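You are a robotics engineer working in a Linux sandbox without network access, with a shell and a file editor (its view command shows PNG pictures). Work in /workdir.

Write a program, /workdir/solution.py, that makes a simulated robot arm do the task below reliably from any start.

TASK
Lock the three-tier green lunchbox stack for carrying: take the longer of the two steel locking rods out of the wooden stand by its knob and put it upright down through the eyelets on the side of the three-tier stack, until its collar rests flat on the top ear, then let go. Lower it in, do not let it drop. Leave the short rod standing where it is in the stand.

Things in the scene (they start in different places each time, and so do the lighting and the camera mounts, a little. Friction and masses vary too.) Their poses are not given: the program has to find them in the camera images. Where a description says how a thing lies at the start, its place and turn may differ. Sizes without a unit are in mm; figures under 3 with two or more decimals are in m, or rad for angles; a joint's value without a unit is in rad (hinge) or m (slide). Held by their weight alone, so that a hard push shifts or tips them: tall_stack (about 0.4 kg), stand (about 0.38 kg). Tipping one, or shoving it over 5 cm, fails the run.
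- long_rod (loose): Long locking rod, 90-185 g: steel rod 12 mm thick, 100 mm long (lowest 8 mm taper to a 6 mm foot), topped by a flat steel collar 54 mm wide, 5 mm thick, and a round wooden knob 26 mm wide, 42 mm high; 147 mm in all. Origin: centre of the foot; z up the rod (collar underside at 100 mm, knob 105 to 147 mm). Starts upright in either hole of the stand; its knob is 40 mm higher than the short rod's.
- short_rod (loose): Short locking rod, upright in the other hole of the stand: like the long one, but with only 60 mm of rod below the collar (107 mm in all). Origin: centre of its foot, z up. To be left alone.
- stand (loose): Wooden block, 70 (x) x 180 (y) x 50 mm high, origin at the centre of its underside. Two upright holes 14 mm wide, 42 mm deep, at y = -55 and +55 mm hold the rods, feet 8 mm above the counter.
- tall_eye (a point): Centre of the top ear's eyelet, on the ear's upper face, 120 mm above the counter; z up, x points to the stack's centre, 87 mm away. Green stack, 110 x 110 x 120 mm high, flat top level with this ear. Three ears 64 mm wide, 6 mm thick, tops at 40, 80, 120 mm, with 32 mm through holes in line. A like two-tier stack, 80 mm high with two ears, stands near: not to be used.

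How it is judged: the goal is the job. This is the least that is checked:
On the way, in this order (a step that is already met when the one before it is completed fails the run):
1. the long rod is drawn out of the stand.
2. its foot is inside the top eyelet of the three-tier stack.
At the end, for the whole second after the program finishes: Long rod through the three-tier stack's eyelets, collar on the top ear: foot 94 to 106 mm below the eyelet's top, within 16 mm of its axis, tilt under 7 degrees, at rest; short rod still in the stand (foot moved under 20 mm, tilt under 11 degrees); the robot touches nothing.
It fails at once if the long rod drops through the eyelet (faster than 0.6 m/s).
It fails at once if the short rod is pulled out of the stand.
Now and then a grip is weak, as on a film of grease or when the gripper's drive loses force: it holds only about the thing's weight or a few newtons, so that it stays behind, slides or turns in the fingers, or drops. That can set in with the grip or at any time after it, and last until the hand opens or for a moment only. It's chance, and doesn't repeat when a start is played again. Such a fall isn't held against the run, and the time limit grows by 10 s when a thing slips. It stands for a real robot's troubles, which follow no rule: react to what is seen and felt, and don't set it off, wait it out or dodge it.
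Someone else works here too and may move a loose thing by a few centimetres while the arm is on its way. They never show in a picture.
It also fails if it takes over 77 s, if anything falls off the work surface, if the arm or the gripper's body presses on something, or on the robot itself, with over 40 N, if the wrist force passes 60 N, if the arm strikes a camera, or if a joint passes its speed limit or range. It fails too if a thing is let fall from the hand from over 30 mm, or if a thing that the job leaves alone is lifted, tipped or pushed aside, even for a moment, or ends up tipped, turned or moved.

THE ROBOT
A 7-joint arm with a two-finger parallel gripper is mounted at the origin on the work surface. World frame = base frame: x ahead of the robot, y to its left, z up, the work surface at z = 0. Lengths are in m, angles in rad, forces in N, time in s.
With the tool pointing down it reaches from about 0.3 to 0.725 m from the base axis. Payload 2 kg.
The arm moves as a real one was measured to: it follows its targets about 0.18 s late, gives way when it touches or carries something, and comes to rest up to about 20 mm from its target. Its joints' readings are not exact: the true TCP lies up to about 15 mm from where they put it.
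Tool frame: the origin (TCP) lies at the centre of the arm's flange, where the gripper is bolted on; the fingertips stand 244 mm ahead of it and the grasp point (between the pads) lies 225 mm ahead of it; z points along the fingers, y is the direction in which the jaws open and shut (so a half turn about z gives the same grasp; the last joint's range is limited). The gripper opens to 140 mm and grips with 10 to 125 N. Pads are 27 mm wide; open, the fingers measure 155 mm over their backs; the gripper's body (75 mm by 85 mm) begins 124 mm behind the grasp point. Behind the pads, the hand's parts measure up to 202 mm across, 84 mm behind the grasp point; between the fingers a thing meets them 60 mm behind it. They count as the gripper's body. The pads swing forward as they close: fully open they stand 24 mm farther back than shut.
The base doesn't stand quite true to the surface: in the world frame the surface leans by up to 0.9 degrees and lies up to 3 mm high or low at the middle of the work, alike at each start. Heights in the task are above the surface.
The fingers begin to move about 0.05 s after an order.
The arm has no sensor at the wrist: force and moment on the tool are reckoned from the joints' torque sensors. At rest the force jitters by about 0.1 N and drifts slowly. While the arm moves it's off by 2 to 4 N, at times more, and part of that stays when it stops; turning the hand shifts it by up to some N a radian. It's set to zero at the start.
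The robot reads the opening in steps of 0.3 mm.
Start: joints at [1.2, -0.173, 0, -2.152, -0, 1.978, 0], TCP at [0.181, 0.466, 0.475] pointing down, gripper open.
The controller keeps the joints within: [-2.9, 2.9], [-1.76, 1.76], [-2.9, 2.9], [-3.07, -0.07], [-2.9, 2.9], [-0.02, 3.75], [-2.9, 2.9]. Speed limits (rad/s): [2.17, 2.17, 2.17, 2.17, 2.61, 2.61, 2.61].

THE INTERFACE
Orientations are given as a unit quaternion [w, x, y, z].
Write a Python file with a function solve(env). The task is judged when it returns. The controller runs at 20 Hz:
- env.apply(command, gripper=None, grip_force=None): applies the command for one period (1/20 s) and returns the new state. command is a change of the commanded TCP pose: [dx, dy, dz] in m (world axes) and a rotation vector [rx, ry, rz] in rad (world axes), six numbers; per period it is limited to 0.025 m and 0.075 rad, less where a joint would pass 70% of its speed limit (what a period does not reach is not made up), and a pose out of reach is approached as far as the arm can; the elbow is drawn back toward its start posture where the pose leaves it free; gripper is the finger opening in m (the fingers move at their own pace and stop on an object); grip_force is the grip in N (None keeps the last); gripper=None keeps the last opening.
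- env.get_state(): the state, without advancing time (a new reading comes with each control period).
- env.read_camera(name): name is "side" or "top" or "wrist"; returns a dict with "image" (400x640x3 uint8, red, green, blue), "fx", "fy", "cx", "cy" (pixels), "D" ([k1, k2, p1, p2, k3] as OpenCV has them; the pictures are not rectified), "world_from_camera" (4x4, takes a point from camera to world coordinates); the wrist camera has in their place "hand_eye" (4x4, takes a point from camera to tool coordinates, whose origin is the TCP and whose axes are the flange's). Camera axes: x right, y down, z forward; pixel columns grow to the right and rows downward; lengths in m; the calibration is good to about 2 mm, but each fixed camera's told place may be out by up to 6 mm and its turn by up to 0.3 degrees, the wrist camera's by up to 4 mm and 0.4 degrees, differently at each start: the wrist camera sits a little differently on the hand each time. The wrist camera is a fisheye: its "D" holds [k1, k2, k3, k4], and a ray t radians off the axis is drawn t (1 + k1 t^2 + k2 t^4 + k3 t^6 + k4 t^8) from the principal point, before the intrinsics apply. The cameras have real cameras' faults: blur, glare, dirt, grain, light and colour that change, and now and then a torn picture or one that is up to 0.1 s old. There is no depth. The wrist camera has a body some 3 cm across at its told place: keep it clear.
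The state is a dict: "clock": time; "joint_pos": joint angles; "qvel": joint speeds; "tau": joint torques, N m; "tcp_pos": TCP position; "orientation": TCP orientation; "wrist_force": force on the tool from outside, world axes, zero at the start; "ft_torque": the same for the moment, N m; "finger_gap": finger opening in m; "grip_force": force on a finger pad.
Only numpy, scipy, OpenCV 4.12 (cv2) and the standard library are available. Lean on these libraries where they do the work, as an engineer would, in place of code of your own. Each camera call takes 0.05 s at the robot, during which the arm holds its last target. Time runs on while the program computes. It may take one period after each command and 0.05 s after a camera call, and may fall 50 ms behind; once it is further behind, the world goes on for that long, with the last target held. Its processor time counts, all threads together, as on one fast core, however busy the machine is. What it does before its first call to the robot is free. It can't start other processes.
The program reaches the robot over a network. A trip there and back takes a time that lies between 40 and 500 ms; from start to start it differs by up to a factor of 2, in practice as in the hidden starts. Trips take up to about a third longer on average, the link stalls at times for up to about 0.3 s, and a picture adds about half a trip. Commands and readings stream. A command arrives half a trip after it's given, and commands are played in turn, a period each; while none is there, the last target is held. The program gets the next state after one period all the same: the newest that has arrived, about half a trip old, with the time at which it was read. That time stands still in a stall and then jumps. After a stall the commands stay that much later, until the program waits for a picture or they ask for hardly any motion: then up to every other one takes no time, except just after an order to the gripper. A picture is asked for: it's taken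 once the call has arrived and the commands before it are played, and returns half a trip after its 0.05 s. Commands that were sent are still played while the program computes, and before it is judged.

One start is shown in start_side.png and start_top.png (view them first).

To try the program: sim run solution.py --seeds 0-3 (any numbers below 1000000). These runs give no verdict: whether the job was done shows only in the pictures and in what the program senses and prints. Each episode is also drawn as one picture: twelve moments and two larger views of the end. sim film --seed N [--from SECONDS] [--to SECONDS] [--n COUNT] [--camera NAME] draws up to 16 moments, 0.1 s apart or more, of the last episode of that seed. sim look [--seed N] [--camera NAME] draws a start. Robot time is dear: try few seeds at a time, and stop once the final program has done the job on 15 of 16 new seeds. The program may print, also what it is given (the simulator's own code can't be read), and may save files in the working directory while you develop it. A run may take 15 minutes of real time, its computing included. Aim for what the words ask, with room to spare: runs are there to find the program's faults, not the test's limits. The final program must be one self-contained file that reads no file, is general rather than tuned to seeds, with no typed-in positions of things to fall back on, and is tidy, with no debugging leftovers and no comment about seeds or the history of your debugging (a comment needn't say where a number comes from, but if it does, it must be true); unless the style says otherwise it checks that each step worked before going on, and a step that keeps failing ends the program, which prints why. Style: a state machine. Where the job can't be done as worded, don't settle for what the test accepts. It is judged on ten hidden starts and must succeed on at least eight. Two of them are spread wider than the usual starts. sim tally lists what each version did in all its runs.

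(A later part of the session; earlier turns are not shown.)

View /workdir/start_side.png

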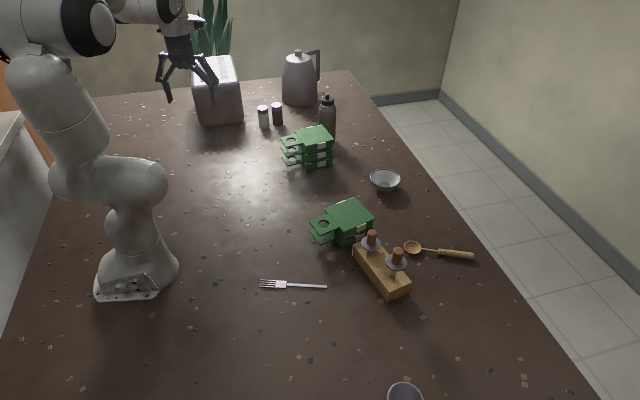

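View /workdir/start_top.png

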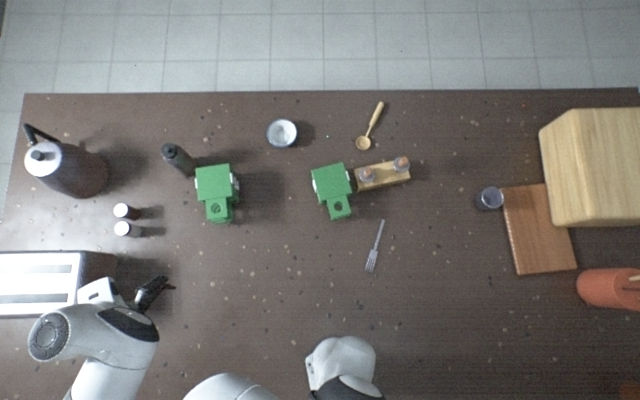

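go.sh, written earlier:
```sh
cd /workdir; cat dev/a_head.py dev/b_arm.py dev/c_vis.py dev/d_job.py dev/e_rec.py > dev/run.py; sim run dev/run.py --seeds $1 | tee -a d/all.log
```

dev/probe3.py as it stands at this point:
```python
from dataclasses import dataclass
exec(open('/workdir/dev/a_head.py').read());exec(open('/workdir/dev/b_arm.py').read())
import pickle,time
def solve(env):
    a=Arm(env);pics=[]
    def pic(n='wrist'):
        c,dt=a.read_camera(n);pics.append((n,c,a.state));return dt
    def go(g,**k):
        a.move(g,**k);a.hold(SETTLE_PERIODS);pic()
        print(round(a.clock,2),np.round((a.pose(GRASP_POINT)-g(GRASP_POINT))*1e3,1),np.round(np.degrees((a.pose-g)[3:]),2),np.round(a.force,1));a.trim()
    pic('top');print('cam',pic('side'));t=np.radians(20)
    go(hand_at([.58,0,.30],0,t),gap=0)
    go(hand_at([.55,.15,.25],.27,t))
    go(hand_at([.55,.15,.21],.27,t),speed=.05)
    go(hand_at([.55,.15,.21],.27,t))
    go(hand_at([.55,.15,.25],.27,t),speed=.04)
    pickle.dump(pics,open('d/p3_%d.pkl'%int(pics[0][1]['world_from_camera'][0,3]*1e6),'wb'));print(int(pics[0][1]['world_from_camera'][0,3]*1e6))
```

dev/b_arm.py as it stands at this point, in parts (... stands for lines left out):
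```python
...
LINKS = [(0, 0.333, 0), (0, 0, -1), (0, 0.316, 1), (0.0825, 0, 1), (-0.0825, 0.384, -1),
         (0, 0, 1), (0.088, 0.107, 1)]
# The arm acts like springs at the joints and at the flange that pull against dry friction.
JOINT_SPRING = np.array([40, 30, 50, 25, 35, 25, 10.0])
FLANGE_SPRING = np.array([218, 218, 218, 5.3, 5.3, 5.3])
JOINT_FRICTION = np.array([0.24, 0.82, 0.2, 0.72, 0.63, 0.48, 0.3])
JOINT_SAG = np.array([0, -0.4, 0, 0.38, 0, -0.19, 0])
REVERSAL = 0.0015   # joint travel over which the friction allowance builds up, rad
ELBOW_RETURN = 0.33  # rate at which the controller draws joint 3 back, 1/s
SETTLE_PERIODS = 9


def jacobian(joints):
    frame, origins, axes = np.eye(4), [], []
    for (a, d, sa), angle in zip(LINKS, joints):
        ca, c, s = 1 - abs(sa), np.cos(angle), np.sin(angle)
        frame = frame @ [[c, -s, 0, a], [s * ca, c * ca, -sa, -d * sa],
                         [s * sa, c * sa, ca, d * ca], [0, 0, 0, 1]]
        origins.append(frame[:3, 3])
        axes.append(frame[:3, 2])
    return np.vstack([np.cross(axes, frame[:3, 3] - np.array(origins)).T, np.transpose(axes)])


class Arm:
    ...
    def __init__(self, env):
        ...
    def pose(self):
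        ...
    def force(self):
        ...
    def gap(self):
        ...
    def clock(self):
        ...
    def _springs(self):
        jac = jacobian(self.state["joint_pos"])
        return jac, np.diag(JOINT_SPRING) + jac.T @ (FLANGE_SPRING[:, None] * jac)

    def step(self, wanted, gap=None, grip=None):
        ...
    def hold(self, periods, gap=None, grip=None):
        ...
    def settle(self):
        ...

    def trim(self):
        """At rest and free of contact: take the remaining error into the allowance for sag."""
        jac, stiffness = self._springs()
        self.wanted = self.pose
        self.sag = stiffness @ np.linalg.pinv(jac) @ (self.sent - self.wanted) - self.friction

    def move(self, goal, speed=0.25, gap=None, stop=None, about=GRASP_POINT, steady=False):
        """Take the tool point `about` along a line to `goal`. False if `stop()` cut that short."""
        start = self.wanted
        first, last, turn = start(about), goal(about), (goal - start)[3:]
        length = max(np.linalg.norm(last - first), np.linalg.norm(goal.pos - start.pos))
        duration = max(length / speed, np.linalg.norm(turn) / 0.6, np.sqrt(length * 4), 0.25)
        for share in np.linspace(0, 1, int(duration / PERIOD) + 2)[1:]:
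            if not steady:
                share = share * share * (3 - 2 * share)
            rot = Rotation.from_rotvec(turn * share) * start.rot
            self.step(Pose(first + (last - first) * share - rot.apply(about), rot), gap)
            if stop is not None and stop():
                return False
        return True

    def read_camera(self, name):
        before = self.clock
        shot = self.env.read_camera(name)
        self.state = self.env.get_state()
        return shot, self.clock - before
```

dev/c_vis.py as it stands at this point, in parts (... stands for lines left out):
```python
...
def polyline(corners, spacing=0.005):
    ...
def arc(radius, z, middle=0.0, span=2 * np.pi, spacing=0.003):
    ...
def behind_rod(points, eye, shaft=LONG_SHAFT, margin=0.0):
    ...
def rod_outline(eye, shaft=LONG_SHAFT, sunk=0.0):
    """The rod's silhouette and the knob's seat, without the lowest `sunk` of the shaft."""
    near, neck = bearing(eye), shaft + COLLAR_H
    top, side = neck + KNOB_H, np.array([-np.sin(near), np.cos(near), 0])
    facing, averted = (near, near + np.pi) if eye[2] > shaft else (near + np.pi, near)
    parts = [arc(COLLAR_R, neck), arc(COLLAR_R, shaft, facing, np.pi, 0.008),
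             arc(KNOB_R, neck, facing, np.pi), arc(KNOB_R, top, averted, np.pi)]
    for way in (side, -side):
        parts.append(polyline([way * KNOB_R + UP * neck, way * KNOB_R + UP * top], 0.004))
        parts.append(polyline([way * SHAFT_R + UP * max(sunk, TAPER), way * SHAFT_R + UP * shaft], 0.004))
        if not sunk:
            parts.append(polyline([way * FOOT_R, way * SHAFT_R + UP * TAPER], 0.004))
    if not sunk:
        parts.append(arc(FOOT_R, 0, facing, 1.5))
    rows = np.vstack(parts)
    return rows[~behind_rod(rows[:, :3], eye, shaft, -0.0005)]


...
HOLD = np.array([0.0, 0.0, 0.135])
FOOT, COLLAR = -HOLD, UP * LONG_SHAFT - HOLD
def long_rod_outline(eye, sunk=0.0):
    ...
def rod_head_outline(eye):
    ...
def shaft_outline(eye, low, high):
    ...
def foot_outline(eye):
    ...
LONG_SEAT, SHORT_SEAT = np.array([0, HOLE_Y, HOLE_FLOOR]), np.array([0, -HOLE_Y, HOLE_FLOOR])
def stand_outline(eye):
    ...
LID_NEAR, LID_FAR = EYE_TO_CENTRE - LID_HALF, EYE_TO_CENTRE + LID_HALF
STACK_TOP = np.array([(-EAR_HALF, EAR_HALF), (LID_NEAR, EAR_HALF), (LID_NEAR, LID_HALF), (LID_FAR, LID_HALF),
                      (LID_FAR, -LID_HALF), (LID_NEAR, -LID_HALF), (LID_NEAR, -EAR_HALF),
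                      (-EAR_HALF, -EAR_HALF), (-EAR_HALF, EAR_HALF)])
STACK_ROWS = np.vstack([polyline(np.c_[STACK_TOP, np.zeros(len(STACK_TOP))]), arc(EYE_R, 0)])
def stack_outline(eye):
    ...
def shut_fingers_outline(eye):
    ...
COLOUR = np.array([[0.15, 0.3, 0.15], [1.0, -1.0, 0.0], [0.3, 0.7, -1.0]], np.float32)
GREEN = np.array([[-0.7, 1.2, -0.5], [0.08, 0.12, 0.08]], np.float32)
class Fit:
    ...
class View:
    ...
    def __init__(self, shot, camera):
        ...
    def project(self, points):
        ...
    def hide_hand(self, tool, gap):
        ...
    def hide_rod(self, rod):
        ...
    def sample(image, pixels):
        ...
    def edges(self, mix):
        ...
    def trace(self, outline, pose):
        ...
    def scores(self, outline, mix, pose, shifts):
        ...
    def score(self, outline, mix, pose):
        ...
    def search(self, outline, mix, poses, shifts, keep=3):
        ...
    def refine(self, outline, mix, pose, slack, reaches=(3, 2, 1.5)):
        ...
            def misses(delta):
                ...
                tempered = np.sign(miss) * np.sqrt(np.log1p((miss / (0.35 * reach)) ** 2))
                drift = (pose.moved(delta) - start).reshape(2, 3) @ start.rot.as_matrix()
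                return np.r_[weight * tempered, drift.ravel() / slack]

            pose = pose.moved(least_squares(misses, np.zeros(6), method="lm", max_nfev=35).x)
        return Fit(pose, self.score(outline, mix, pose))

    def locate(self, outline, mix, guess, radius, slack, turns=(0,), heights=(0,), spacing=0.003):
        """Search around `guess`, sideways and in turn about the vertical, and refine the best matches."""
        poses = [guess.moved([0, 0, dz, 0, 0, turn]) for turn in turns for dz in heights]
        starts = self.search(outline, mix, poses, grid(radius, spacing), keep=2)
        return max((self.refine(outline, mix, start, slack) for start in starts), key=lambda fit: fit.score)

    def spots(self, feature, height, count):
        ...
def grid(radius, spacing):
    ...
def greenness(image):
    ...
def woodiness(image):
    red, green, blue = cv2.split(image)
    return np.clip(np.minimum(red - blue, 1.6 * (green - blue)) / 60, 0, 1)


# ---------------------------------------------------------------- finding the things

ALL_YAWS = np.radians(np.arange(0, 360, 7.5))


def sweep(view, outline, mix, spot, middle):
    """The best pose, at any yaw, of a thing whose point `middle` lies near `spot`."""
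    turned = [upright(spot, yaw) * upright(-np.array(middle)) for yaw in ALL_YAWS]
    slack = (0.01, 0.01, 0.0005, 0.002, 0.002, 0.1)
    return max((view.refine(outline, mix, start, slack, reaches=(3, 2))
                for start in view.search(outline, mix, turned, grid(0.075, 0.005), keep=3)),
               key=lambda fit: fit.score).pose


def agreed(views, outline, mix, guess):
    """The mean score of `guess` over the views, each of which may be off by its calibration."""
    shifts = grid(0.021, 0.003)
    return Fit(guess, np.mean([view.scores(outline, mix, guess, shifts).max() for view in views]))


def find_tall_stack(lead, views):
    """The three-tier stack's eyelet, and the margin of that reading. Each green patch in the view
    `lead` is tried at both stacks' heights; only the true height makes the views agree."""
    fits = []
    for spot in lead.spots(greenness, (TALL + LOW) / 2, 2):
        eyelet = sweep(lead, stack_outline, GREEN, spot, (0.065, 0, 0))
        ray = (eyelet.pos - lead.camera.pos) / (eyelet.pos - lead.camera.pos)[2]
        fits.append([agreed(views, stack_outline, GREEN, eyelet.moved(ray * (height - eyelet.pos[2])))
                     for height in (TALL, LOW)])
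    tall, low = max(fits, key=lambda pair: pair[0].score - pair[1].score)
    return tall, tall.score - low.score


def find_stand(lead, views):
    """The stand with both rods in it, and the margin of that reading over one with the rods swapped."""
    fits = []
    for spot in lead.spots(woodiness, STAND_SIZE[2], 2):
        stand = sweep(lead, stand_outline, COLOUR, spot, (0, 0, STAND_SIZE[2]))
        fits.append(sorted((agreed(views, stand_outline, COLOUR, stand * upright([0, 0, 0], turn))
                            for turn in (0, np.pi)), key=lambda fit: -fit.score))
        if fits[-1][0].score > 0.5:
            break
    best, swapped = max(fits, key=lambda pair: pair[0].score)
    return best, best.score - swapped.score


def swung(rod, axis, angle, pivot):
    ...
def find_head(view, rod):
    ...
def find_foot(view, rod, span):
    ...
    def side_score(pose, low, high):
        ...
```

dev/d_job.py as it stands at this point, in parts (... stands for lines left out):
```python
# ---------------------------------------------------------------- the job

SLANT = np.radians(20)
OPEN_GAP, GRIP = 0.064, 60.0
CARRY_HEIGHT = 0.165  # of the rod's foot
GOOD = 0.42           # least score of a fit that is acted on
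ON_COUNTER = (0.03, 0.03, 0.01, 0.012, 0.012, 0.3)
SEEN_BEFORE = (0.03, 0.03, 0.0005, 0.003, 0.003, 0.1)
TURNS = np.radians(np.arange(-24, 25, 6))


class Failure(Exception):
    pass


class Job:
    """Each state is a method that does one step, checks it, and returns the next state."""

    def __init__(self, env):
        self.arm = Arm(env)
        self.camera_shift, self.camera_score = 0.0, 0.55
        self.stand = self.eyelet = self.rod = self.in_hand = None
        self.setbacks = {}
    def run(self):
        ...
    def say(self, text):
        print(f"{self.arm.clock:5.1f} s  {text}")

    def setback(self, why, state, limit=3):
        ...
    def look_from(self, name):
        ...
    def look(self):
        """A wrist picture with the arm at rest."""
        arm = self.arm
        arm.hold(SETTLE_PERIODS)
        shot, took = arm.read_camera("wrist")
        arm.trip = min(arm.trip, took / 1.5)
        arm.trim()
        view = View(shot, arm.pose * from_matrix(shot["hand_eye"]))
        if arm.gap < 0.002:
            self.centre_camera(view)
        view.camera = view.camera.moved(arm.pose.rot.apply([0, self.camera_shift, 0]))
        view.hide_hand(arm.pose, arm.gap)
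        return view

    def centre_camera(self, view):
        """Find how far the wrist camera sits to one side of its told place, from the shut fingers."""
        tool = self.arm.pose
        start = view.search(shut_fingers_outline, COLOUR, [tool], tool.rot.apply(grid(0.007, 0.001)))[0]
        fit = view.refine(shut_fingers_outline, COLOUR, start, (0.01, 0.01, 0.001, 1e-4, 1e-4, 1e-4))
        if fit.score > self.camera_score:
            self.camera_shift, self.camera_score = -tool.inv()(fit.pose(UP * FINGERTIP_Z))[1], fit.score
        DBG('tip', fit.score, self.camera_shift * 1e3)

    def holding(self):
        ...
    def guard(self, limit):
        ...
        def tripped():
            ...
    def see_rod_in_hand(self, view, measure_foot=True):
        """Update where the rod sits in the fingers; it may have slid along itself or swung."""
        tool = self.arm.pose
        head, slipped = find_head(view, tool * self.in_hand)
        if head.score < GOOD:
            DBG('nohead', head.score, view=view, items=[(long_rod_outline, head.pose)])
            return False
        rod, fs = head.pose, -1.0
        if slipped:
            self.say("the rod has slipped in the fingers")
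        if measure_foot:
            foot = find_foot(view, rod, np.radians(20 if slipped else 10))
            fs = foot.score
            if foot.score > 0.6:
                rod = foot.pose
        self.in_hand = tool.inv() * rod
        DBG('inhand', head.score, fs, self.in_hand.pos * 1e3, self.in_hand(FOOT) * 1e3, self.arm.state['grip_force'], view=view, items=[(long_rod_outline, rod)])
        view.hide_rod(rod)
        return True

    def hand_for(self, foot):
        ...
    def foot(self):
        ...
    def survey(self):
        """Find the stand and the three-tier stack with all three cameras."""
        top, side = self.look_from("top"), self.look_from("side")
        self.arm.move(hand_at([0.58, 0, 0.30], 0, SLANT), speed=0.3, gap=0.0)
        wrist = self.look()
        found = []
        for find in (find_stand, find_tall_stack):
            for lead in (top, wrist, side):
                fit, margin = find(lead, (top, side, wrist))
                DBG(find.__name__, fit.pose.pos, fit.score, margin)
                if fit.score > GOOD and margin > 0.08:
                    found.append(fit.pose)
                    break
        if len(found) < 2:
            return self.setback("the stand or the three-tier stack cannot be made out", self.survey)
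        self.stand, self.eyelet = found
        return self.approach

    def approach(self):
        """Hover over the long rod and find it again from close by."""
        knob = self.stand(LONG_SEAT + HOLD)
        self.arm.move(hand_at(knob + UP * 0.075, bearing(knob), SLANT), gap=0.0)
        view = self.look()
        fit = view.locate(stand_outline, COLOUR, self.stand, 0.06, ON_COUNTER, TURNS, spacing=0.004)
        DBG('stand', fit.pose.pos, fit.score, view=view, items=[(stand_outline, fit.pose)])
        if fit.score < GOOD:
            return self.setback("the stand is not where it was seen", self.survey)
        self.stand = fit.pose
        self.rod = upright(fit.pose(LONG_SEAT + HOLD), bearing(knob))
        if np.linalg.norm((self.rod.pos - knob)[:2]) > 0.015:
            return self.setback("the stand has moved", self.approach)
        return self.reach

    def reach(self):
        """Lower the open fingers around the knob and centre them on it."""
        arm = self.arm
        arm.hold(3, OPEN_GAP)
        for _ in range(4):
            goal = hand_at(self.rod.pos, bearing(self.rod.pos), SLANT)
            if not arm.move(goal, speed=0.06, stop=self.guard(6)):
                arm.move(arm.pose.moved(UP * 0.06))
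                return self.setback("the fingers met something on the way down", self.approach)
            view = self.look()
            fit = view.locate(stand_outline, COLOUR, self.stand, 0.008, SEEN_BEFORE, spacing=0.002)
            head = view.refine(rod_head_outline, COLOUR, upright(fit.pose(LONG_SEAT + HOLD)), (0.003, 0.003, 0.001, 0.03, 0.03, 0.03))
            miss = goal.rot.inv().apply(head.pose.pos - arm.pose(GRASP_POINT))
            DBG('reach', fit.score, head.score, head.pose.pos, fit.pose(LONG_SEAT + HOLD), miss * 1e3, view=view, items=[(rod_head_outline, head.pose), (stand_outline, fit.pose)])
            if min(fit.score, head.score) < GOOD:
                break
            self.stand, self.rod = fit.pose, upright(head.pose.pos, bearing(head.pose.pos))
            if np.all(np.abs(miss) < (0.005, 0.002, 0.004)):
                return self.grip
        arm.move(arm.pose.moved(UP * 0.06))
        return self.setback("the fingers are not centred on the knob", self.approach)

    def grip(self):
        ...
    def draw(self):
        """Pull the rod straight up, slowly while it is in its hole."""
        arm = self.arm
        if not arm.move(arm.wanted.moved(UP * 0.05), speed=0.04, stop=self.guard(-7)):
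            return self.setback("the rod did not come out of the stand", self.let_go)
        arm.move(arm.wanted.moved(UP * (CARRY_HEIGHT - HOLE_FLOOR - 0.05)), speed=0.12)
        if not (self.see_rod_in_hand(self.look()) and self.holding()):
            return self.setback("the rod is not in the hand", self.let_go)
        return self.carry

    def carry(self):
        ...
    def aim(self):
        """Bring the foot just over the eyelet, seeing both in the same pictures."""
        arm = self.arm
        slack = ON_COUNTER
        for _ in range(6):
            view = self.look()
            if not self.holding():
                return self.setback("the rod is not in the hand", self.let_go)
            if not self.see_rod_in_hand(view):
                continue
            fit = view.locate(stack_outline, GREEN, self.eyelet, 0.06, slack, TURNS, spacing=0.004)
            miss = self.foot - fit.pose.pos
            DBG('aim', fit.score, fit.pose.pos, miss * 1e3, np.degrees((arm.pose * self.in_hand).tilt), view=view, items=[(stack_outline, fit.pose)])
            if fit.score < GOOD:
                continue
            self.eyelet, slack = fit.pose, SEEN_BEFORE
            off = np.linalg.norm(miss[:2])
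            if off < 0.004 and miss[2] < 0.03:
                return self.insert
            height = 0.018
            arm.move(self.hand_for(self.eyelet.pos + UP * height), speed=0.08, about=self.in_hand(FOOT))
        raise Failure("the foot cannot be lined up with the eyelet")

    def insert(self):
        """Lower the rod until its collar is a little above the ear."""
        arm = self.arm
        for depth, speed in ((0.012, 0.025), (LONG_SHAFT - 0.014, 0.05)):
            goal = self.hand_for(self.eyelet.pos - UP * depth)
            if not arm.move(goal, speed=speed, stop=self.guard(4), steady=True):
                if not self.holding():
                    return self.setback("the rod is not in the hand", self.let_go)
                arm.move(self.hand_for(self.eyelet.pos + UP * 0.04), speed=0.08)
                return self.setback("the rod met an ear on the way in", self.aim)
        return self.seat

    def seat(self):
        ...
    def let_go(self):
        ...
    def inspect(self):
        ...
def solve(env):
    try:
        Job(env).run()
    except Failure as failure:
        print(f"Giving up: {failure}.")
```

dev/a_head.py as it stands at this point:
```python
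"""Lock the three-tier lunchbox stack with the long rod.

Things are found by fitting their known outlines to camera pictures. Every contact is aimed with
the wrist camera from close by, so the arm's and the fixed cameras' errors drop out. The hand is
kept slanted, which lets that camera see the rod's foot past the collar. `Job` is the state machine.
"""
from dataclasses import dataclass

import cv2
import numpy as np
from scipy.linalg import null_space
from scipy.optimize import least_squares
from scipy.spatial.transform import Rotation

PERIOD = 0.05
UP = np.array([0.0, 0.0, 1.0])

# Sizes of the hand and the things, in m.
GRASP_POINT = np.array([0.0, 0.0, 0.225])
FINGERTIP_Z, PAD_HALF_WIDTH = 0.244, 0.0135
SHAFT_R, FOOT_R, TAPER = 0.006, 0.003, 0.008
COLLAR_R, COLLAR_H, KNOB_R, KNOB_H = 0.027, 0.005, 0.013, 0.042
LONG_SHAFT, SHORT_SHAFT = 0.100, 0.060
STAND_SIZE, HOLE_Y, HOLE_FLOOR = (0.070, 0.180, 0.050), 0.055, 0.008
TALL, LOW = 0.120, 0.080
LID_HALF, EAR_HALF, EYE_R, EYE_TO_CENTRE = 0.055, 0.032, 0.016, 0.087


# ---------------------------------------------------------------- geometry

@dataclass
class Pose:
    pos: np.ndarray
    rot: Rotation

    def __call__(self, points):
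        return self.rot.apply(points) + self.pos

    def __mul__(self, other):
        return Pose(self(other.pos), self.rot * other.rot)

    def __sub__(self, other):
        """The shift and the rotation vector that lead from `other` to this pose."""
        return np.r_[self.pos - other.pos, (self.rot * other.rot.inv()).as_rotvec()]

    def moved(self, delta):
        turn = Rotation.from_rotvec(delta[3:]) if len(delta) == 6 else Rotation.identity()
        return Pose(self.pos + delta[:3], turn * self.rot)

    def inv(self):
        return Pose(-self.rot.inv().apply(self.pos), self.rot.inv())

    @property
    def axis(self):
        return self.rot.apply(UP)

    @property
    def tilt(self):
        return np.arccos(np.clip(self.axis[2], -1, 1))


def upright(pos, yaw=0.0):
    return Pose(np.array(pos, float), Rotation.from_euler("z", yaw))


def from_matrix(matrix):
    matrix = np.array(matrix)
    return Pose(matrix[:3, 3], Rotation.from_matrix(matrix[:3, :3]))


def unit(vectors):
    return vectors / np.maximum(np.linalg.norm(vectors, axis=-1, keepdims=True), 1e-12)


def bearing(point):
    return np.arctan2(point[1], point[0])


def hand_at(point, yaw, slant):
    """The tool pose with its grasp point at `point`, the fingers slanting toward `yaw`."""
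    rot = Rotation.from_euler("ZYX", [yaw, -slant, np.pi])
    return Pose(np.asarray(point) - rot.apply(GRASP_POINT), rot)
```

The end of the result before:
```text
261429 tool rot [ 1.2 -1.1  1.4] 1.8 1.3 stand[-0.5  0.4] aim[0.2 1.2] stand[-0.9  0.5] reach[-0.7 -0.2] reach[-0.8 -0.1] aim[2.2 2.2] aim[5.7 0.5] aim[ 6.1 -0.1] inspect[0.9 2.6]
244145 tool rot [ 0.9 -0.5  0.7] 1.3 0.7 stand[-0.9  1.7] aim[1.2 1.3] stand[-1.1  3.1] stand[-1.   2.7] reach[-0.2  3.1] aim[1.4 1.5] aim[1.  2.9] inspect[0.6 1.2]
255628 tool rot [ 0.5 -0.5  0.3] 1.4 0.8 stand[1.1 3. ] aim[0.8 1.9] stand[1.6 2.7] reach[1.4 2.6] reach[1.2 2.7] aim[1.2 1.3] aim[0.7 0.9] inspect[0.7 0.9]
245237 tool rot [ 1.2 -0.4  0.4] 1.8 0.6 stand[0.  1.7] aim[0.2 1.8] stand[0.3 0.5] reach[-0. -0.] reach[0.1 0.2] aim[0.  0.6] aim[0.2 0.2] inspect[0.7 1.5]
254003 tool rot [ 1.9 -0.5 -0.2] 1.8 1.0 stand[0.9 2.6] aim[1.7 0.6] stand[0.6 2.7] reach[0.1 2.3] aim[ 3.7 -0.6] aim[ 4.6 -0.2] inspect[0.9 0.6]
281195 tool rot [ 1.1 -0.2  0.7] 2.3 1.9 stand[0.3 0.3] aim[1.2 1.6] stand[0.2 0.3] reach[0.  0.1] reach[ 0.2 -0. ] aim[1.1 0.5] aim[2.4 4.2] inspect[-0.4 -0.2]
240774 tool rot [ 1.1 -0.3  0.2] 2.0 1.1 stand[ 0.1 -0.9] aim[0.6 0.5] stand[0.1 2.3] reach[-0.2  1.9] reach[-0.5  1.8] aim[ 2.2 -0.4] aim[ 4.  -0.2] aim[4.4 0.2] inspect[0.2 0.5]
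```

```bash
cd /workdir; python3 - <<'E'
s=open('dev/b_arm.py').read()
s=s.replace("def jacobian(joints):\n",'def kinematics(joints):\n    """The flange\'s frame and Jacobian."""\n')
s=s.replace("    return np.vstack([np.cross(axes","    return frame, np.vstack([np.cross(axes")
s=s.replace('jac = jacobian(self.state["joint_pos"])','_, jac = kinematics(self.state["joint_pos"])')
s=s.replace("SETTLE_PERIODS = 9","""SETTLE_PERIODS = 9
# The joints' ranges, less a margin that also keeps the hand away from the arm's own base.
JOINT_LOW = np.array([-2.7, -1.5, -2.7, -2.9, -2.7, 0.3, -2.82])
JOINT_HIGH = np.array([2.7, 1.5, 2.7, -0.6, 2.7, 3.6, 2.82])""")
s=s.replace("np.linalg.norm(turn) / 0.6","np.linalg.norm(turn) / 0.8")
s=s.replace('''    def move(self''','''    def relax(self):
        """At rest against something: stop pressing on it."""
        self.wanted = self.pose

    def can_follow(self, waypoints):
        """Whether the joints stay in range on the way through `waypoints`."""
        joints = np.array(self.state["joint_pos"])
        for goal in waypoints:
            for steps_left in list(range(12, 0, -1)) + [1, 1]:
                frame, jac = kinematics(joints)
                remaining = goal - from_matrix(frame)
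                joints += np.linalg.pinv(jac) @ remaining / steps_left
                if np.any(joints < JOINT_LOW) or np.any(joints > JOINT_HIGH):
                    return False
            if np.linalg.norm(remaining) > 0.005:
                return False
        return True

    def move(self''')
s=s.replace('''        before = self.clock
        shot = self.env.read_camera(name)
        self.state = self.env.get_state()
        return shot, self.clock - before''','''        before = self.clock
        shot = self.env.read_camera(name)
        self.state = self.env.get_state()
        if name == "wrist":  # a picture that follows commands takes one and a half trips, or longer
            self.trip = min(self.trip, (self.clock - before) / 1.5)
        return shot''')
open('dev/b_arm.py','w').write(s)

s=open('dev/c_vis.py').read()
a=s.index("    facing, averted =");b=s.index("    for way in (side, -side):")
s=s[:a]+'''    seen_face, other_face = (neck, shaft) if eye[2] > neck else (shaft, neck)
    parts = [arc(COLLAR_R, seen_face), arc(COLLAR_R, other_face, near, np.pi, 0.008),
             arc(KNOB_R, neck, near, np.pi), arc(KNOB_R, top, near + np.pi * (eye[2] > top), np.pi)]
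'''+s[b:]
s=s.replace("arc(FOOT_R, 0, facing, 1.5)","arc(FOOT_R, 0, near, 1.5)")
s=s.replace('''def sweep(view, outline, mix, spot, middle):
    """The best pose, at any yaw, of a thing whose point `middle` lies near `spot`."""
    turned = [upright(spot, yaw) * upright(-np.array(middle)) for yaw in ALL_YAWS]
    slack = (0.01, 0.01, 0.0005, 0.002, 0.002, 0.1)
    return max(''','''def sweep(view, outline, mix, spot, resting, slack=(0.01, 0.01, 0.0005, 0.002, 0.002, 0.1)):
    """The best fit, at any yaw, of a thing that has the pose `resting` relative to a point near `spot`."""
    turned = [upright(spot, yaw) * resting for yaw in ALL_YAWS]
    return max(''')
s=s.replace("key=lambda fit: fit.score).pose\n","key=lambda fit: fit.score)\n")
s=s.replace("spot, (0.065, 0, 0))","spot, upright([-0.065, 0, 0])).pose").replace("spot, (0, 0, STAND_SIZE[2]))","spot, upright(-UP * STAND_SIZE[2])).pose")
s=s.replace('''def find_tall_stack(lead, views):
    """The three-tier stack's eyelet, and the margin of that reading. Each green patch in the view
    `lead` is tried at both stacks' heights; only the true height makes the views agree."""''','''def find_stacks(lead, views):
    """The eyelets of the three-tier and the two-tier stack, or None. Each green patch in the view
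    `lead` is tried at both heights; only the true height makes the views agree."""''')
s=s.replace('''    tall, low = max(fits, key=lambda pair: pair[0].score - pair[1].score)
    return tall, tall.score - low.score
''','''    (tall, not_low), (not_tall, low) = sorted(fits, key=lambda pair: pair[1].score - pair[0].score)
    margin = tall.score - not_low.score + max(low.score - not_tall.score, 0)
    DBG('stacks', tall.pose.pos, tall.score, not_low.score, low.score, not_tall.score)
    if tall.score > max(GOOD, not_low.score) and margin > 0.12:
        return tall.pose, low.pose
    return None
''')
s=s.replace('''"""The stand with both rods in it, and the margin of that reading over one with the rods swapped."""
    fits = []
''','''"""The stand's pose, or None. It has to fit clearly better than with its rods swapped."""
''')
a=s.index("        fits.append(sorted((agreed(views, stand_outline");b=s.index("def swung")
s=s[:a]+'''        best, swapped = sorted((agreed(views, stand_outline, COLOUR, stand * upright([0, 0, 0], turn))
                                for turn in (0, np.pi)), key=lambda fit: -fit.score)
        DBG('stand', best.pose.pos, best.score, swapped.score)
        if best.score > max(GOOD, swapped.score + 0.1):
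            return best.pose
    return None


def lying_rod(foot_height=FOOT_R, collar_height=COLLAR_R):
    """A fallen rod, relative to the point of the surface under its middle, its knob toward +x."""
    rot = Rotation.from_euler("y", np.arccos((collar_height - foot_height) / LONG_SHAFT))
    return Pose(UP * foot_height, rot).moved([-0.08, 0, 0]) * upright(HOLD)


def find_fallen_rod(view, spots):
    """The best fit of a rod that lies near one of `spots`, which are tried in turn."""
    fits = []
    for spot in spots:
        fits.append(sweep(view, long_rod_outline, COLOUR, spot, lying_rod(), LYING))
        if fits[-1].score > 0.6:
            break
    DBG('fallen', np.round([f.score for f in fits], 2))
    return max(fits, key=lambda fit: fit.score)


'''+s[b:]
s=s.replace("ALL_YAWS =","""GOOD = 0.42  # least score of a fit that is acted on
# How freely a fit may shift and turn a thing (see `View.refine`).
ON_COUNTER = (0.03, 0.03, 0.01, 0.012, 0.012, 0.3)
SEEN_BEFORE = (0.03, 0.03, 0.0005, 0.003, 0.003, 0.1)
LYING = (0.002, 0.02, 0.02, 0.2, 0.03, 0.03)
NEAR_YAWS = np.radians(np.arange(-24, 25, 6))
ALL_YAWS =""")
s=s.replace("def lying_rod(foot_height=FOOT_R, collar_height=COLLAR_R):","def lying_rod():").replace("(collar_height - foot_height)","(COLLAR_R - FOOT_R)").replace("UP * foot_height","UP * FOOT_R")
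s=s.replace('"""A fallen rod, relative','"""A rod on its foot and collar, relative')
s=s.replace("turns=(0,), heights=(0,), spacing","turns=(0,), spacing").replace("[guess.moved([0, 0, dz, 0, 0, turn]) for turn in turns for dz in heights]","[guess.moved([0, 0, 0, 0, 0, turn]) for turn in turns]")
open('dev/c_vis.py','w').write(s)
E
cat > dev/d_job.py <<'E'
# ---------------------------------------------------------------- the job

SLANT = np.radians(20)  # between the fingers and the rod, when that is taken from the stand
OPEN_GAP, GRIP = 0.060, 60.0
CARRY_HEIGHT = 0.165    # of the rod's foot
TRAVEL_HEIGHT = 0.30    # of the grasp point
# Balls (x, y, z, radius) in the tool frame that stand for the open hand and the wrist.
HAND_BALLS = np.array([(0, way * y, z, radius) for way in (1, -1) for y, z, radius in
                       ((0.034, 0.228, 0.013), (0.038, 0.20, 0.016), (0.055, 0.16, 0.022), (0.055, 0.12, 0.022),
                        (0, 0.07, 0.05), (0, -0.03, 0.07), (0, -0.12, 0.08))])


class Failure(Exception):
    """A step keeps failing."""


class Job:
    """Each state is a method that does one step, checks it, and returns the next state."""

    def __init__(self, env):
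        self.arm = Arm(env)
        self.camera_shift, self.camera_score = 0.0, 0.55
        self.stand = self.eyelet = self.low_eyelet = None
        self.rod = None       # the long rod's pose while it is not held; its y is where the jaws close
        self.in_hand = None   # its pose in the tool frame while it is held
        self.fallen = False
        self.slant = SLANT
        self.heading = 0.0    # the hand's yaw over the eyelet
        self.lost_at = None
        self.setbacks = Counter()

    def run(self):
        state = self.survey
        while state is not None:
            self.say(state.__name__)
            state = state()
        self.say("done: the long rod rests in the three-tier stack's eyelets")

    def say(self, text):
        print(f"{self.arm.clock:5.1f} s  {text}")

    def setback(self, why, state):
        """Go on at `state`, unless the same thing has gone wrong too often."""
        self.say(why)
        self.setbacks[why] += 1
        if self.setbacks[why] > 3:
            raise Failure(why)
        return state

    def dropped(self):
        self.lost_at = self.arm.pose(GRASP_POINT)
        return self.setback("the rod has left the fingers", self.search)

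    # ---- seeing and feeling

    def look_from(self, name):
        shot = self.arm.read_camera(name)
        return View(shot, from_matrix(shot["world_from_camera"]))

    def look(self):
        """A wrist picture with the arm at rest."""
        arm = self.arm
        arm.hold(SETTLE_PERIODS)
        shot = arm.read_camera("wrist")
        arm.trim()
        view = View(shot, arm.pose * from_matrix(shot["hand_eye"]))
        if arm.gap < 0.002:
            self.centre_camera(view)
        view.camera = view.camera.moved(arm.pose.rot.apply([0, self.camera_shift, 0]))
        view.hide_hand(arm.pose, arm.gap)
        return view

    def centre_camera(self, view):
        """Find how far the wrist camera sits to one side of its told place, from the shut fingers."""
        tool = self.arm.pose
        start = view.search(shut_fingers_outline, COLOUR, [tool], tool.rot.apply(grid(0.007, 0.001)))[0]
        fit = view.refine(shut_fingers_outline, COLOUR, start, (0.01, 0.01, 0.001, 1e-4, 1e-4, 1e-4))
        if fit.score > self.camera_score:
            self.camera_shift, self.camera_score = -tool.inv()(fit.pose(UP * FINGERTIP_Z))[1], fit.score

    def see_rod_in_stand(self, view, radius, slack, turns=(0,)):
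        stand = view.locate(stand_outline, COLOUR, self.stand, radius, slack, turns)
        knob = stand.pose(LONG_SEAT + HOLD)
        head = view.locate(rod_head_outline, COLOUR, upright(knob), 0.006, (0.003, 0.003, 0.001, 0.03, 0.03, 0.03))
        DBG('in_stand', stand.score, head.score, head.pose.pos, view=view, items=[(stand_outline, stand.pose), (rod_head_outline, head.pose)])
        if min(stand.score, head.score) < GOOD:
            return False
        self.stand, self.rod = stand.pose, upright(head.pose.pos, bearing(knob))
        self.fallen, self.slant = False, SLANT
        return True

    def see_fallen_rod(self, view, radius):
        fit = view.locate(long_rod_outline, COLOUR, self.rod, radius, LYING, NEAR_YAWS)
        DBG('lying', fit.score, fit.pose.pos, np.degrees(fit.pose.tilt), view=view, items=[(long_rod_outline, fit.pose)])
        if fit.score < GOOD:
            return False
        self.rod = level_jaws(fit.pose)
        return True

    def see_rod_in_hand(self, view, foot_in_sight=True):
        """Update where the rod sits in the fingers; it may have slid along itself or swung."""
        tool = self.arm.pose
        head, slipped = find_head(view, tool * self.in_hand)
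        if head.score < GOOD:
            DBG('nohead', head.score, view=view, items=[(long_rod_outline, head.pose)])
            return False
        if slipped:
            self.say("the rod has slipped in the fingers")
        rod = head.pose
        if foot_in_sight:
            foot = find_foot(view, rod, np.radians(20 if slipped or self.fallen else 10))
            rod = foot.pose if foot.score > 0.55 else rod
        self.in_hand = tool.inv() * rod
        DBG('inhand', head.score, foot.score if foot_in_sight else 0, self.in_hand.pos * 1e3, self.in_hand(FOOT) * 1e3, self.arm.state['grip_force'], view=view, items=[(long_rod_outline, rod)])
        view.hide_rod(rod)
        return True

    def see_rod_seated(self, view):
        """Whether the rod stands in the eyelet with its collar on the top ear."""
        stack = view.locate(stack_outline, GREEN, self.eyelet, 0.06, SEEN_BEFORE, NEAR_YAWS)
        head = view.locate(rod_head_outline, COLOUR, upright(stack.pose.pos - COLLAR), 0.015,
                           (0.01, 0.01, 0.002, 0.05, 0.05, 0.05))
        miss = head.pose(COLLAR) - stack.pose.pos
        DBG('seated?', stack.score, head.score, miss * 1e3, np.degrees(head.pose.tilt), view=view, items=[(stack_outline, stack.pose), (rod_head_outline, head.pose)])
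        if stack.score < GOOD - 0.1:
            return False
        self.eyelet = stack.pose
        return (head.score > GOOD and np.linalg.norm(miss[:2]) < 0.015 and abs(miss[2]) < 0.010
                and head.pose.tilt < np.radians(8))

    def holding(self):
        return 0.018 < self.arm.gap < 0.032

    def firm(self):
        return self.holding() and self.arm.state["grip_force"] > 0.6 * GRIP

    def guard(self, limit, all_well=lambda: True):
        """A stop test for a move: the upward force has changed by `limit`, or `all_well()` fails."""
        rest, changes = self.arm.force[2], []

        def tripped():
            changes.append(self.arm.force[2] - rest)
            return (len(changes) > 2 and np.mean(changes[-3:]) / limit > 1) or not all_well()
        return tripped

    # ---- poses

    @property
    def foot(self):
        return self.arm.pose(self.in_hand(FOOT))

    def hand_on_knob(self):
        return self.rod * hand_at(np.zeros(3), 0, self.slant)

    def hand_for(self, foot):
        """The tool pose that holds the rod upright with its foot at `foot`."""
        rot = hand_at(foot, self.heading, self.slant).rot
        rot = Rotation.align_vectors([UP], [rot.apply(self.in_hand.axis)])[0] * rot
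        return Pose(foot - rot.apply(self.in_hand(FOOT)), rot)

    def clearance(self, tool):
        """The least distance from the hand to the stacks, the stand and the short rod."""
        boxes = [(self.stand, (-0.035, -0.09, 0), (0.035, 0.09, STAND_SIZE[2])),
                 (self.stand, SHORT_SEAT - (COLLAR_R, COLLAR_R, 0), SHORT_SEAT + (COLLAR_R, COLLAR_R, 0.107))]
        for eyelet in (self.eyelet, self.low_eyelet):
            boxes += [(eyelet, (-EAR_HALF, -EAR_HALF, -TALL), (LID_NEAR, EAR_HALF, 0)),
                      (eyelet, (LID_NEAR, -LID_HALF, -TALL), (LID_FAR, LID_HALF, 0))]
        distances = []
        for pose, low, high in boxes:
            centres = pose.inv()(tool(HAND_BALLS[:, :3]))
            distances.append(np.linalg.norm(centres - np.clip(centres, low, high), axis=1) - HAND_BALLS[:, 3])
        return np.min(distances)

    def by_way_of_vertical(self, goal):
        """Waypoints to `goal` that do the turning high up, with the hand pointing down."""
        ends = []
        for tool in (self.arm.wanted, goal):
            point = np.r_[tool(GRASP_POINT)[:2], TRAVEL_HEIGHT]
            ends.append((point, bearing(point) + wrapped(bearing(tool.rot.apply([0, 1, 0])) + np.pi / 2 - bearing(point))))
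        (start, start_yaw), (end, end_yaw) = ends
        legs = 1 + int(abs(end_yaw - start_yaw) / 2.9)
        return [hand_at(point, yaw, 0) for point, yaw in
                zip(np.linspace(start, end, legs + 1), np.linspace(start_yaw, end_yaw, legs + 1))] + [goal]

    def open_fingers(self):
        for gap in np.linspace(2 * KNOB_R, OPEN_GAP, 8):
            self.arm.hold(1, gap)
        self.arm.hold(4)

    # ---- states of the job

    def survey(self):
        """Find the stand and the stacks with all three cameras."""
        top, side = self.look_from("top"), self.look_from("side")
        self.arm.move(hand_at([0.58, 0, TRAVEL_HEIGHT], 0, SLANT), speed=0.3, gap=0.0)
        views = top, self.look(), side
        stand = stacks = None
        for lead in views:
            stand = stand or find_stand(lead, views)
            stacks = stacks or find_stacks(lead, views)
        if stand is None or stacks is None:
            self.arm.move(hand_at([0.38, 0.3, TRAVEL_HEIGHT], 0.7, 0))
            return self.setback("the stand or the three-tier stack cannot be made out", self.survey)
        self.stand, (self.eyelet, self.low_eyelet) = stand, stacks
        return self.approach

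    def approach(self):
        """Hover over the long rod and find it again from close by."""
        knob = self.stand(LONG_SEAT + HOLD)
        self.arm.move(hand_at(knob + UP * 0.075, bearing(knob), SLANT), gap=0.0)
        if not any(self.see_rod_in_stand(self.look(), 0.065, ON_COUNTER, NEAR_YAWS) for _ in range(2)):
            if self.in_hand is not None:
                return self.setback("the rod is not in the stand any more", self.search)
            self.arm.move(hand_at([0.38, 0.3, TRAVEL_HEIGHT], 0.7, 0))
            return self.setback("the long rod is not where it was seen", self.survey)
        if np.linalg.norm((self.rod.pos - knob)[:2]) > 0.012:
            self.arm.move(self.hand_on_knob().moved(UP * 0.06))
        return self.reach

    def reach(self):
        """Lower the open fingers around the knob and centre them on it."""
        arm = self.arm
        arm.hold(3, OPEN_GAP)
        why = "the fingers cannot be centred on the knob"
        for _ in range(4):
            if not arm.move(self.hand_on_knob(), speed=0.06, stop=self.guard(6)):
                why = "the fingers met something on the way down"
                break
            if not any(self.see_fallen_rod(self.look(), 0.015) if self.fallen else
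                       self.see_rod_in_stand(self.look(), 0.009, SEEN_BEFORE) for _ in range(2)):
                why = "the knob is not between the fingers"
                break
            miss = arm.pose.inv()(self.rod.pos) - GRASP_POINT
            DBG('miss', miss * 1e3)
            if np.all(np.abs(miss) < (0.005, 0.004 if self.fallen else 0.0025, 0.004)):
                return self.grip
        arm.move(arm.wanted.moved(UP * 0.075), speed=0.12)
        return self.setback(why, self.search if self.fallen else self.approach)

    def grip(self):
        arm = self.arm
        for gap in np.linspace(0.04, 0.02, 8):
            arm.hold(1, gap, GRIP)
        arm.hold(1, 0.0)
        arm.settle()
        DBG('grip', arm.gap, arm.state['grip_force'])
        if not self.firm():
            self.open_fingers()
            return self.setback("the grip on the knob is not firm", self.reach)
        self.in_hand = arm.pose.inv() * self.rod
        if self.fallen:  # a loose rod has been pushed to the middle and turned square to the pads
            self.in_hand = Pose(self.in_hand.pos * [1, 0, 1], hand_at(np.zeros(3), 0, self.slant).rot.inv())
        return self.lift if self.fallen else self.draw

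    def draw(self):
        """Pull the rod straight up, slowly while it is in its hole."""
        arm, start = self.arm, self.arm.wanted
        if arm.move(start.moved(UP * 0.04), speed=0.04, stop=self.guard(-7, self.firm), steady=True):
            arm.move(start.moved(UP * (CARRY_HEIGHT - HOLE_FLOOR)), speed=0.11)
            return self.carry if self.holding() else self.dropped()
        if self.holding():
            arm.move(start, speed=0.04, stop=self.guard(6, self.holding))
            arm.hold(SETTLE_PERIODS)
        self.open_fingers()
        arm.move(start.moved(UP * 0.075), speed=0.12)
        self.lost_at = self.rod.pos
        return self.setback("the rod did not come out of the stand", self.approach)

    def carry(self):
        """Take the rod, upright, to a point well over the eyelet."""
        over = np.r_[self.eyelet.pos[:2], CARRY_HEIGHT + (0.02 if self.fallen else 0)]
        seated = self.eyelet.pos - UP * LONG_SHAFT
        for turn in np.radians([0, 30, -30, 60, -60, 90, -90]):
            self.heading = bearing(over) + turn
            path = self.by_way_of_vertical(self.hand_for(over)) if self.fallen else [self.hand_for(over)]
            if self.arm.can_follow(path + [self.hand_for(seated)]) and self.clearance(self.hand_for(seated)) > 0:
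                break
        else:
            raise Failure("the eyelet cannot be reached with this grip")
        DBG('heading', np.degrees(turn), self.clearance(self.hand_for(seated)))
        for waypoint in path:
            if not self.arm.move(waypoint, speed=0.22, stop=lambda: not self.holding()):
                return self.dropped()
        return self.aim

    def aim(self):
        """Bring the foot just over the eyelet, seeing both in the same pictures."""
        arm, slack = self.arm, ON_COUNTER
        for _ in range(7):
            view = self.look()
            if not self.holding():
                return self.dropped()
            if not self.see_rod_in_hand(view):
                continue
            fit = view.locate(stack_outline, GREEN, self.eyelet, 0.075, slack, NEAR_YAWS)
            miss = self.foot - fit.pose.pos
            DBG('aim', fit.score, fit.pose.pos, miss * 1e3, np.degrees((arm.pose * self.in_hand).tilt), view=view, items=[(stack_outline, fit.pose)])
            if fit.score < GOOD or abs(fit.pose.pos[2] - TALL) > (TALL - LOW) / 2:
                arm.move(arm.wanted.moved(UP * 0.015))
                continue
            self.eyelet, slack = fit.pose, SEEN_BEFORE
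            if np.linalg.norm(miss[:2]) < 0.004 and miss[2] < 0.03 and (arm.pose * self.in_hand).tilt < 0.05:
                return self.insert
            arm.move(self.hand_for(self.eyelet.pos + UP * 0.018), speed=0.1, about=self.in_hand(FOOT))
        raise Failure("the rod's foot cannot be lined up with the eyelet")

    def insert(self):
        """Lower the rod until its collar is a little above the ear."""
        arm = self.arm
        for depth, speed in ((0.012, 0.025), (LONG_SHAFT - 0.016, 0.05)):
            goal = self.hand_for(self.eyelet.pos - UP * depth)
            if not arm.move(goal, speed=speed, stop=self.guard(4, self.holding), steady=True):
                if not self.holding():
                    return self.dropped()
                arm.move(self.hand_for(self.eyelet.pos + UP * 0.03), speed=0.08)
                return self.setback("the rod met an ear on the way in", self.aim)
        return self.seat

    def seat(self):
        """Creep down until the ear is felt to carry the collar."""
        arm = self.arm
        view = self.look()
        if not self.holding():
            return self.dropped()
        self.see_rod_in_hand(view, foot_in_sight=False)
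        rest, drop = arm.force[2], self.foot[2] - (self.eyelet.pos[2] - LONG_SHAFT)
        for travel in (drop + 0.003, 0.004, 0.004, 0.004):
            arm.move(arm.wanted.moved(-UP * travel), speed=0.013, stop=self.guard(4), steady=True)
            arm.settle()
            push, held_up = arm.force[2] - rest, (arm.pose - arm.wanted)[2]
            DBG('seat', (self.foot - self.eyelet.pos) * 1e3, push, held_up * 1e3)
            if not self.holding():
                return self.dropped()
            if held_up > 0.005 or (held_up > 0.002 and push > 1.5):
                arm.relax()
                return self.let_go
        arm.move(self.hand_for(self.eyelet.pos + UP * 0.03), speed=0.08)
        return self.setback("the collar did not come down on the ear", self.aim)

    def let_go(self):
        """Open the fingers, draw back, and see that the rod stays as it should."""
        arm = self.arm
        arm.hold(4)
        self.open_fingers()
        arm.move(arm.wanted.moved(UP * 0.07), speed=0.1)
        if any(self.see_rod_seated(self.look()) for _ in range(2)):
            return None
        self.lost_at = self.eyelet.pos
        return self.setback("the rod is not seated in the eyelet", self.search)

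    # ---- states that get back a rod that has slipped out

    def search(self):
        """Look for the rod in the eyelet, in the stand, and lying near where it was lost."""
        arm = self.arm
        arm.hold(4, OPEN_GAP)
        arm.move(arm.wanted.moved(UP * max(TRAVEL_HEIGHT - arm.wanted(GRASP_POINT)[2], 0)))
        yaw = bearing(self.lost_at) + (0, 0.25, -0.25, 0)[self.setbacks["the rod cannot be found"]]
        radius = np.clip(np.linalg.norm(self.lost_at[:2]) + 0.08, 0.5, 0.66)
        lookout = hand_at([radius * np.cos(yaw), radius * np.sin(yaw), TRAVEL_HEIGHT], yaw, SLANT)
        for waypoint in self.by_way_of_vertical(lookout) if self.fallen else [lookout]:
            arm.move(waypoint, gap=0.0)
        view = self.look()
        if self.see_rod_seated(view):
            return None
        if self.see_rod_in_stand(view, 0.03, SEEN_BEFORE, NEAR_YAWS):
            return self.approach
        around = sorted(grid(0.25, 0.105), key=np.linalg.norm)
        spots = [np.r_[self.lost_at[:2], 0] + shift for shift in around]
        spots += [eyelet([0.065, 0, 0]) for eyelet in (self.eyelet, self.low_eyelet)]
        fit = find_fallen_rod(view, spots)
        DBG('found', fit.score, fit.pose.pos, np.degrees(fit.pose.tilt), view=view, items=[(long_rod_outline, fit.pose)])
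        if fit.score < GOOD:
            return self.setback("the rod cannot be found", self.search)
        self.rod, self.fallen = level_jaws(fit.pose), True
        self.lost_at = self.rod.pos
        return self.approach_fallen

    def approach_fallen(self):
        """Hover over the fallen rod's knob, the hand leaning as near to the rod's line as there is room for."""
        arm, options = self.arm, []
        for self.slant in np.radians([36, 46, 56, 66]):
            goal = self.hand_on_knob()
            path = self.by_way_of_vertical(goal.moved(UP * 0.11))
            if arm.can_follow(path + [goal]):
                options.append((min(self.clearance(goal), 0.008), -self.slant, path))
        DBG('options', [np.round(o[:2], 3).tolist() for o in options])
        room, slant, path = max(options, key=lambda option: option[:2], default=(-1, 0, []))
        if room < 0:
            raise Failure("the fallen rod's knob cannot be reached")
        self.slant, expected = -slant, self.rod.pos
        for waypoint in path:
            arm.move(waypoint, speed=0.3, gap=OPEN_GAP)
        if not any(self.see_fallen_rod(self.look(), 0.05) for _ in range(2)):
            return self.setback("the fallen rod is not where it was seen", self.search)
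        if np.linalg.norm(self.rod.pos - expected) > 0.012:
            arm.move(self.hand_on_knob().moved(UP * 0.09))
        return self.reach

    def lift(self):
        """Raise the fallen rod clear of the things around it."""
        arm = self.arm
        arm.move(arm.wanted.moved(UP * (0.22 - self.rod.pos[2])), speed=0.15)
        return self.carry if self.holding() else self.dropped()


def solve(env):
    try:
        Job(env).run()
    except Failure as failure:
        print(f"Giving up: {failure}.")
E
python3 - <<'E'
s=open('dev/a_head.py').read()
s=s.replace("from dataclasses","from collections import Counter\nfrom dataclasses")
s=s.replace("def hand_at(",'''def wrapped(angle):
    return (angle + np.pi) % (2 * np.pi) - np.pi


def level_jaws(rod):
    """The same leaning rod, spun about its axis so that its y is level."""
    return Pose(rod.pos, Rotation.from_euler("ZY", [bearing(rod.axis), rod.tilt]))


def hand_at(''')
open('dev/a_head.py','w').write(s)
s=open('dev/c_vis.py').read()
s=s.replace("turns=(0,), spacing=0.003):","turns=(0,)):").replace("grid(radius, spacing), keep=2)","grid(radius, 0.004 if radius > 0.02 else 0.002), keep=2)")
open('dev/c_vis.py','w').write(s)
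E
cat > dev/f_drop.py <<'E'

_carry=Job.carry
def carry(self):
    if not getattr(self,'_d',0):
        self._d=1
        u=np.random.default_rng(int(self.eyelet.pos[0]*1e5)).uniform(.15,1);self.heading=bearing(self.eyelet.pos)
        g=self.hand_for(np.r_[self.eyelet.pos[:2],CARRY_HEIGHT]);L=np.linalg.norm(g.pos-self.arm.wanted.pos)
        self.arm.move(g,speed=.22,stop=lambda:np.linalg.norm(g.pos-self.arm.wanted.pos)<=(1-u)*L)
        print('   TEST DROP',round(u,2));self.arm.hold(6,.04);self.arm.hold(6,0)
        return self.dropped()
    return _carry(self)
Job.carry=carry
E
sed 's#dev/e_rec.py >#dev/e_rec.py dev/f_drop.py >#' dev/go.sh > dev/godrop.sh; bash dev/godrop.sh 20-22
```

```text
seed 20: ran (59.3 s, 3.92 s of it while the program computed)
  peaks (forces smoothed over 0.04 s; joint_speed as a share of its limit): {'wrist_N': 2.69, 'joint_speed': 0.62}; upsets: ['tall_stack was moved 26 mm at 25.1 s']
  printed:
      0.0 s  survey
             stand [ 0.6812 -0.0749  0.0001] 0.648 0.252
             stacks [0.4239 0.1331 0.12  ] 0.785 0.482 0.772 0.458
      4.4 s  approach
             in_stand 0.804 0.809 [ 0.6646 -0.1341  0.1454]
      7.3 s  reach
             in_stand 0.724 0.678 [ 0.6641 -0.1321  0.1459]
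             miss [ 2.3 -2.9  0.2]
             in_stand 0.729 0.685 [ 0.664  -0.1326  0.1453]
             miss [-2.1  0.9  2. ]
     11.6 s  grip
             grip 0.023 58.664
     13.0 s  draw
     15.1 s  carry
       TEST DROP 0.4
     16.4 s  the rod has left the fingers
     16.4 s  search
             seated? 0.837 0.377 [ 4.8 -5.   0.3] 2.676
             in_stand 0.457 0.277 [ 0.6378 -0.1277  0.1458]
             fallen [0.32 0.65]
             found 0.646 [ 0.443  -0.0701  0.0336] 78.056
     18.7 s  approach_fallen
             options [[0.008, -1.152]]
             lying 0.51 [ 0.4393 -0.0632  0.0342] 81.701
     25.9 s  reach
             lying 0.586 [ 0.4382 -0.0614  0.0344] 77.294
             miss [ 2.1  1.  -0.9]
     29.3 s  grip
             grip 0.026 6.855
     31.4 s  the grip on the knob is not firm
     31.4 s  reach
             lying 0.54 [ 0.4382 -0.0636  0.0336] 77.129
             miss [ 2.8 -2.   1.6]
     32.9 s  grip
             grip 0.023 58.902
     34.4 s  lift
     35.7 s  carry
             heading 60.0 0.019
     43.2 s  aim
             inhand 0.483 0.996 [  4.2  -1.1 227.5] [-120.5   -2.3  279.1] 58.788
             aim 0.798 [0.3996 0.1506 0.1165] [ 23.2 -25.8  65.1] 2.194
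     46.5 s  the rod has slipped in the fingers
             inhand 0.672 1.186 [  3.2  -1.5 227.5] [-119.5   -2.7  283.7] 58.837
             aim 0.815 [0.3992 0.1488 0.1164] [-0.7  6.2 19.1] 2.13
     48.3 s  the rod has slipped in the fingers
             inhand 0.643 1.041 [  1.6  -1.7 224. ] [-118.9   -2.3  284.7] 58.855
             aim 0.794 [0.3976 0.1491 0.116 ] [ 3.7 -0.6 16.5] 2.0
     48.3 s  insert
     51.3 s  seat
             inhand 0.532 0 [  2.1  -1.6 223.7] [-118.5   -2.2  284.5] 58.846
             seat [  0.5   1.4 -95.6] 2.439 4.61
     54.9 s  let_go
             seated? 0.525 0.763 [ 1.4 -3.1  0.8] 2.118
     57.6 s  done: the long rod rests in the three-tier stack's eyelets
    log 276581
seed 21: ran (56.53 s, 4.2 s of it while the program computed)
  peaks (forces smoothed over 0.04 s; joint_speed as a share of its limit): {'wrist_N': 2.38, 'joint_speed': 0.59}
  printed:
      0.0 s  survey
             stand [ 0.6602 -0.0257  0.0001] 0.643 0.281
             stacks [ 0.4055 -0.1723  0.12  ] 0.763 0.422 0.75 0.339
      4.1 s  approach
             in_stand 0.809 0.771 [0.6469 0.0154 0.1427]
      7.3 s  reach
             in_stand 0.703 0.732 [0.6457 0.0166 0.1431]
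             miss [ 3.  -1.3  1. ]
      9.5 s  grip
             grip 0.026 3.257
     11.5 s  the grip on the knob is not firm
     11.5 s  reach
             in_stand 0.513 0.687 [0.6434 0.0109 0.1428]
             miss [-4.3  6.   1.9]
             in_stand 0.525 0.706 [0.6432 0.0117 0.1427]
             miss [ 0.348  -0.6267 -0.4209]
     14.4 s  grip
             grip 0.023 58.786
     15.8 s  draw
     17.9 s  carry
       TEST DROP 0.36
     19.1 s  the rod has left the fingers
     19.1 s  search
             seated? 0.812 0.318 [3.3 3.8 1. ] 1.196
             in_stand 0.508 0.286 [0.6177 0.0066 0.1433]
             fallen [0.6]
             found 0.602 [ 0.4432 -0.0311  0.0322] 76.144
     21.3 s  approach_fallen
             options [[0.008, -0.803], [0.008, -0.977], [0.008, -1.152]]
             lying 0.566 [ 0.4453 -0.0268  0.0287] 78.877
     27.7 s  reach
             lying 0.579 [ 0.4451 -0.0235  0.0281] 79.561
             miss [ 5.  -5.1  3.4]
             lying 0.597 [ 0.4462 -0.0254  0.0265] 79.295
             miss [-2.7  0.3  1. ]
     32.4 s  grip
             grip 0.023 58.867
     33.9 s  lift
     35.1 s  carry
             heading 60.0 0.022
     39.2 s  aim
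             inhand 0.458 0.901 [ -0.9  -1.  226.6] [-100.4    3.2  317.8] 58.784
             aim 0.791 [ 0.3925 -0.1811  0.1179] [ -6.7 -13.5  62.9] 3.117
             inhand 0.446 0.894 [ -2.   -0.3 225.4] [-97.4   3.3 320.9] 58.785
             aim 0.776 [ 0.3929 -0.1819  0.118 ] [ 4.6  3.1 18.5] 2.419
             inhand 0.455 0.852 [ -1.7   0.2 225.4] [-97.1   2.5 320.9] 58.848
             aim 0.761 [ 0.3893 -0.182   0.1176] [ 5.6  1.1 19.5] 0.48
             inhand 0.449 0.763 [ -2.9  -0.4 224.2] [-93.2   3.1 324.5] 58.86
             aim 0.762 [ 0.3909 -0.1814  0.1176] [ 1.7  0.9 17.9] 2.687
     45.7 s  insert
     48.7 s  seat
     49.8 s  the rod has slipped in the fingers
             inhand 0.621 0 [ -6.1  -0.9 218.9] [-95.7   2.6 319.8] 58.857
             seat [ -5.1   3.9 -97.8] 2.306 3.764
     52.3 s  let_go
             seated? 0.591 0.766 [-8.5 -3.7  1.4] 0.395
     54.9 s  done: the long rod rests in the three-tier stack's eyelets
    log 275875
seed 22: ran (29.08 s, 9.46 s of it while the program computed)
  peaks (forces smoothed over 0.04 s; joint_speed as a share of its limit): {'wrist_N': 2.59, 'joint_speed': 0.4}
  printed:
      0.0 s  survey
             stand [0.6829 0.0512 0.0001] 0.658 0.266
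             stacks [ 0.3908 -0.2149  0.12  ] 0.748 0.379 0.765 0.372
      4.4 s  approach
             in_stand 0.811 0.778 [0.7064 0.1016 0.142 ]
      7.2 s  reach
             in_stand 0.763 0.73 [0.7067 0.1032 0.1396]
             miss [ 4.  -2.6  3.9]
             in_stand 0.778 0.743 [0.7071 0.1035 0.1397]
             miss [-0.7  0.5  3.1]
     11.5 s  grip
             grip 0.023 58.631
     13.0 s  draw
     15.1 s  carry
       TEST DROP 0.77
     17.1 s  the rod has left the fingers
     17.1 s  search
             seated? 0.822 0.423 [ 1.7 16.4  1.5] 5.195
             in_stand 0.483 0.197 [0.7043 0.096  0.1415]
             fallen [0.39 0.31 0.33 0.37 0.38 0.38 0.38 0.37 0.35 0.23 0.25 0.3  0.5  0.18 0.3  0.28 0.29 0.33 0.38 0.17 0.25 0.12 0.18 0.1  0.35 0.27 0.34]
             found 0.499 [ 0.6786 -0.1308  0.032 ] 77.095
     19.4 s  approach_fallen
             options []
    Giving up: the fallen rod's knob cannot be reached.
    log 248409
seed 20 drawn, picture: /workdir/pics/film_25_20.png
seed 21 drawn, picture: /workdir/pics/film_25_21.png
seed 22 drawn, picture: /workdir/pics/film_25_22.png
3 run
```

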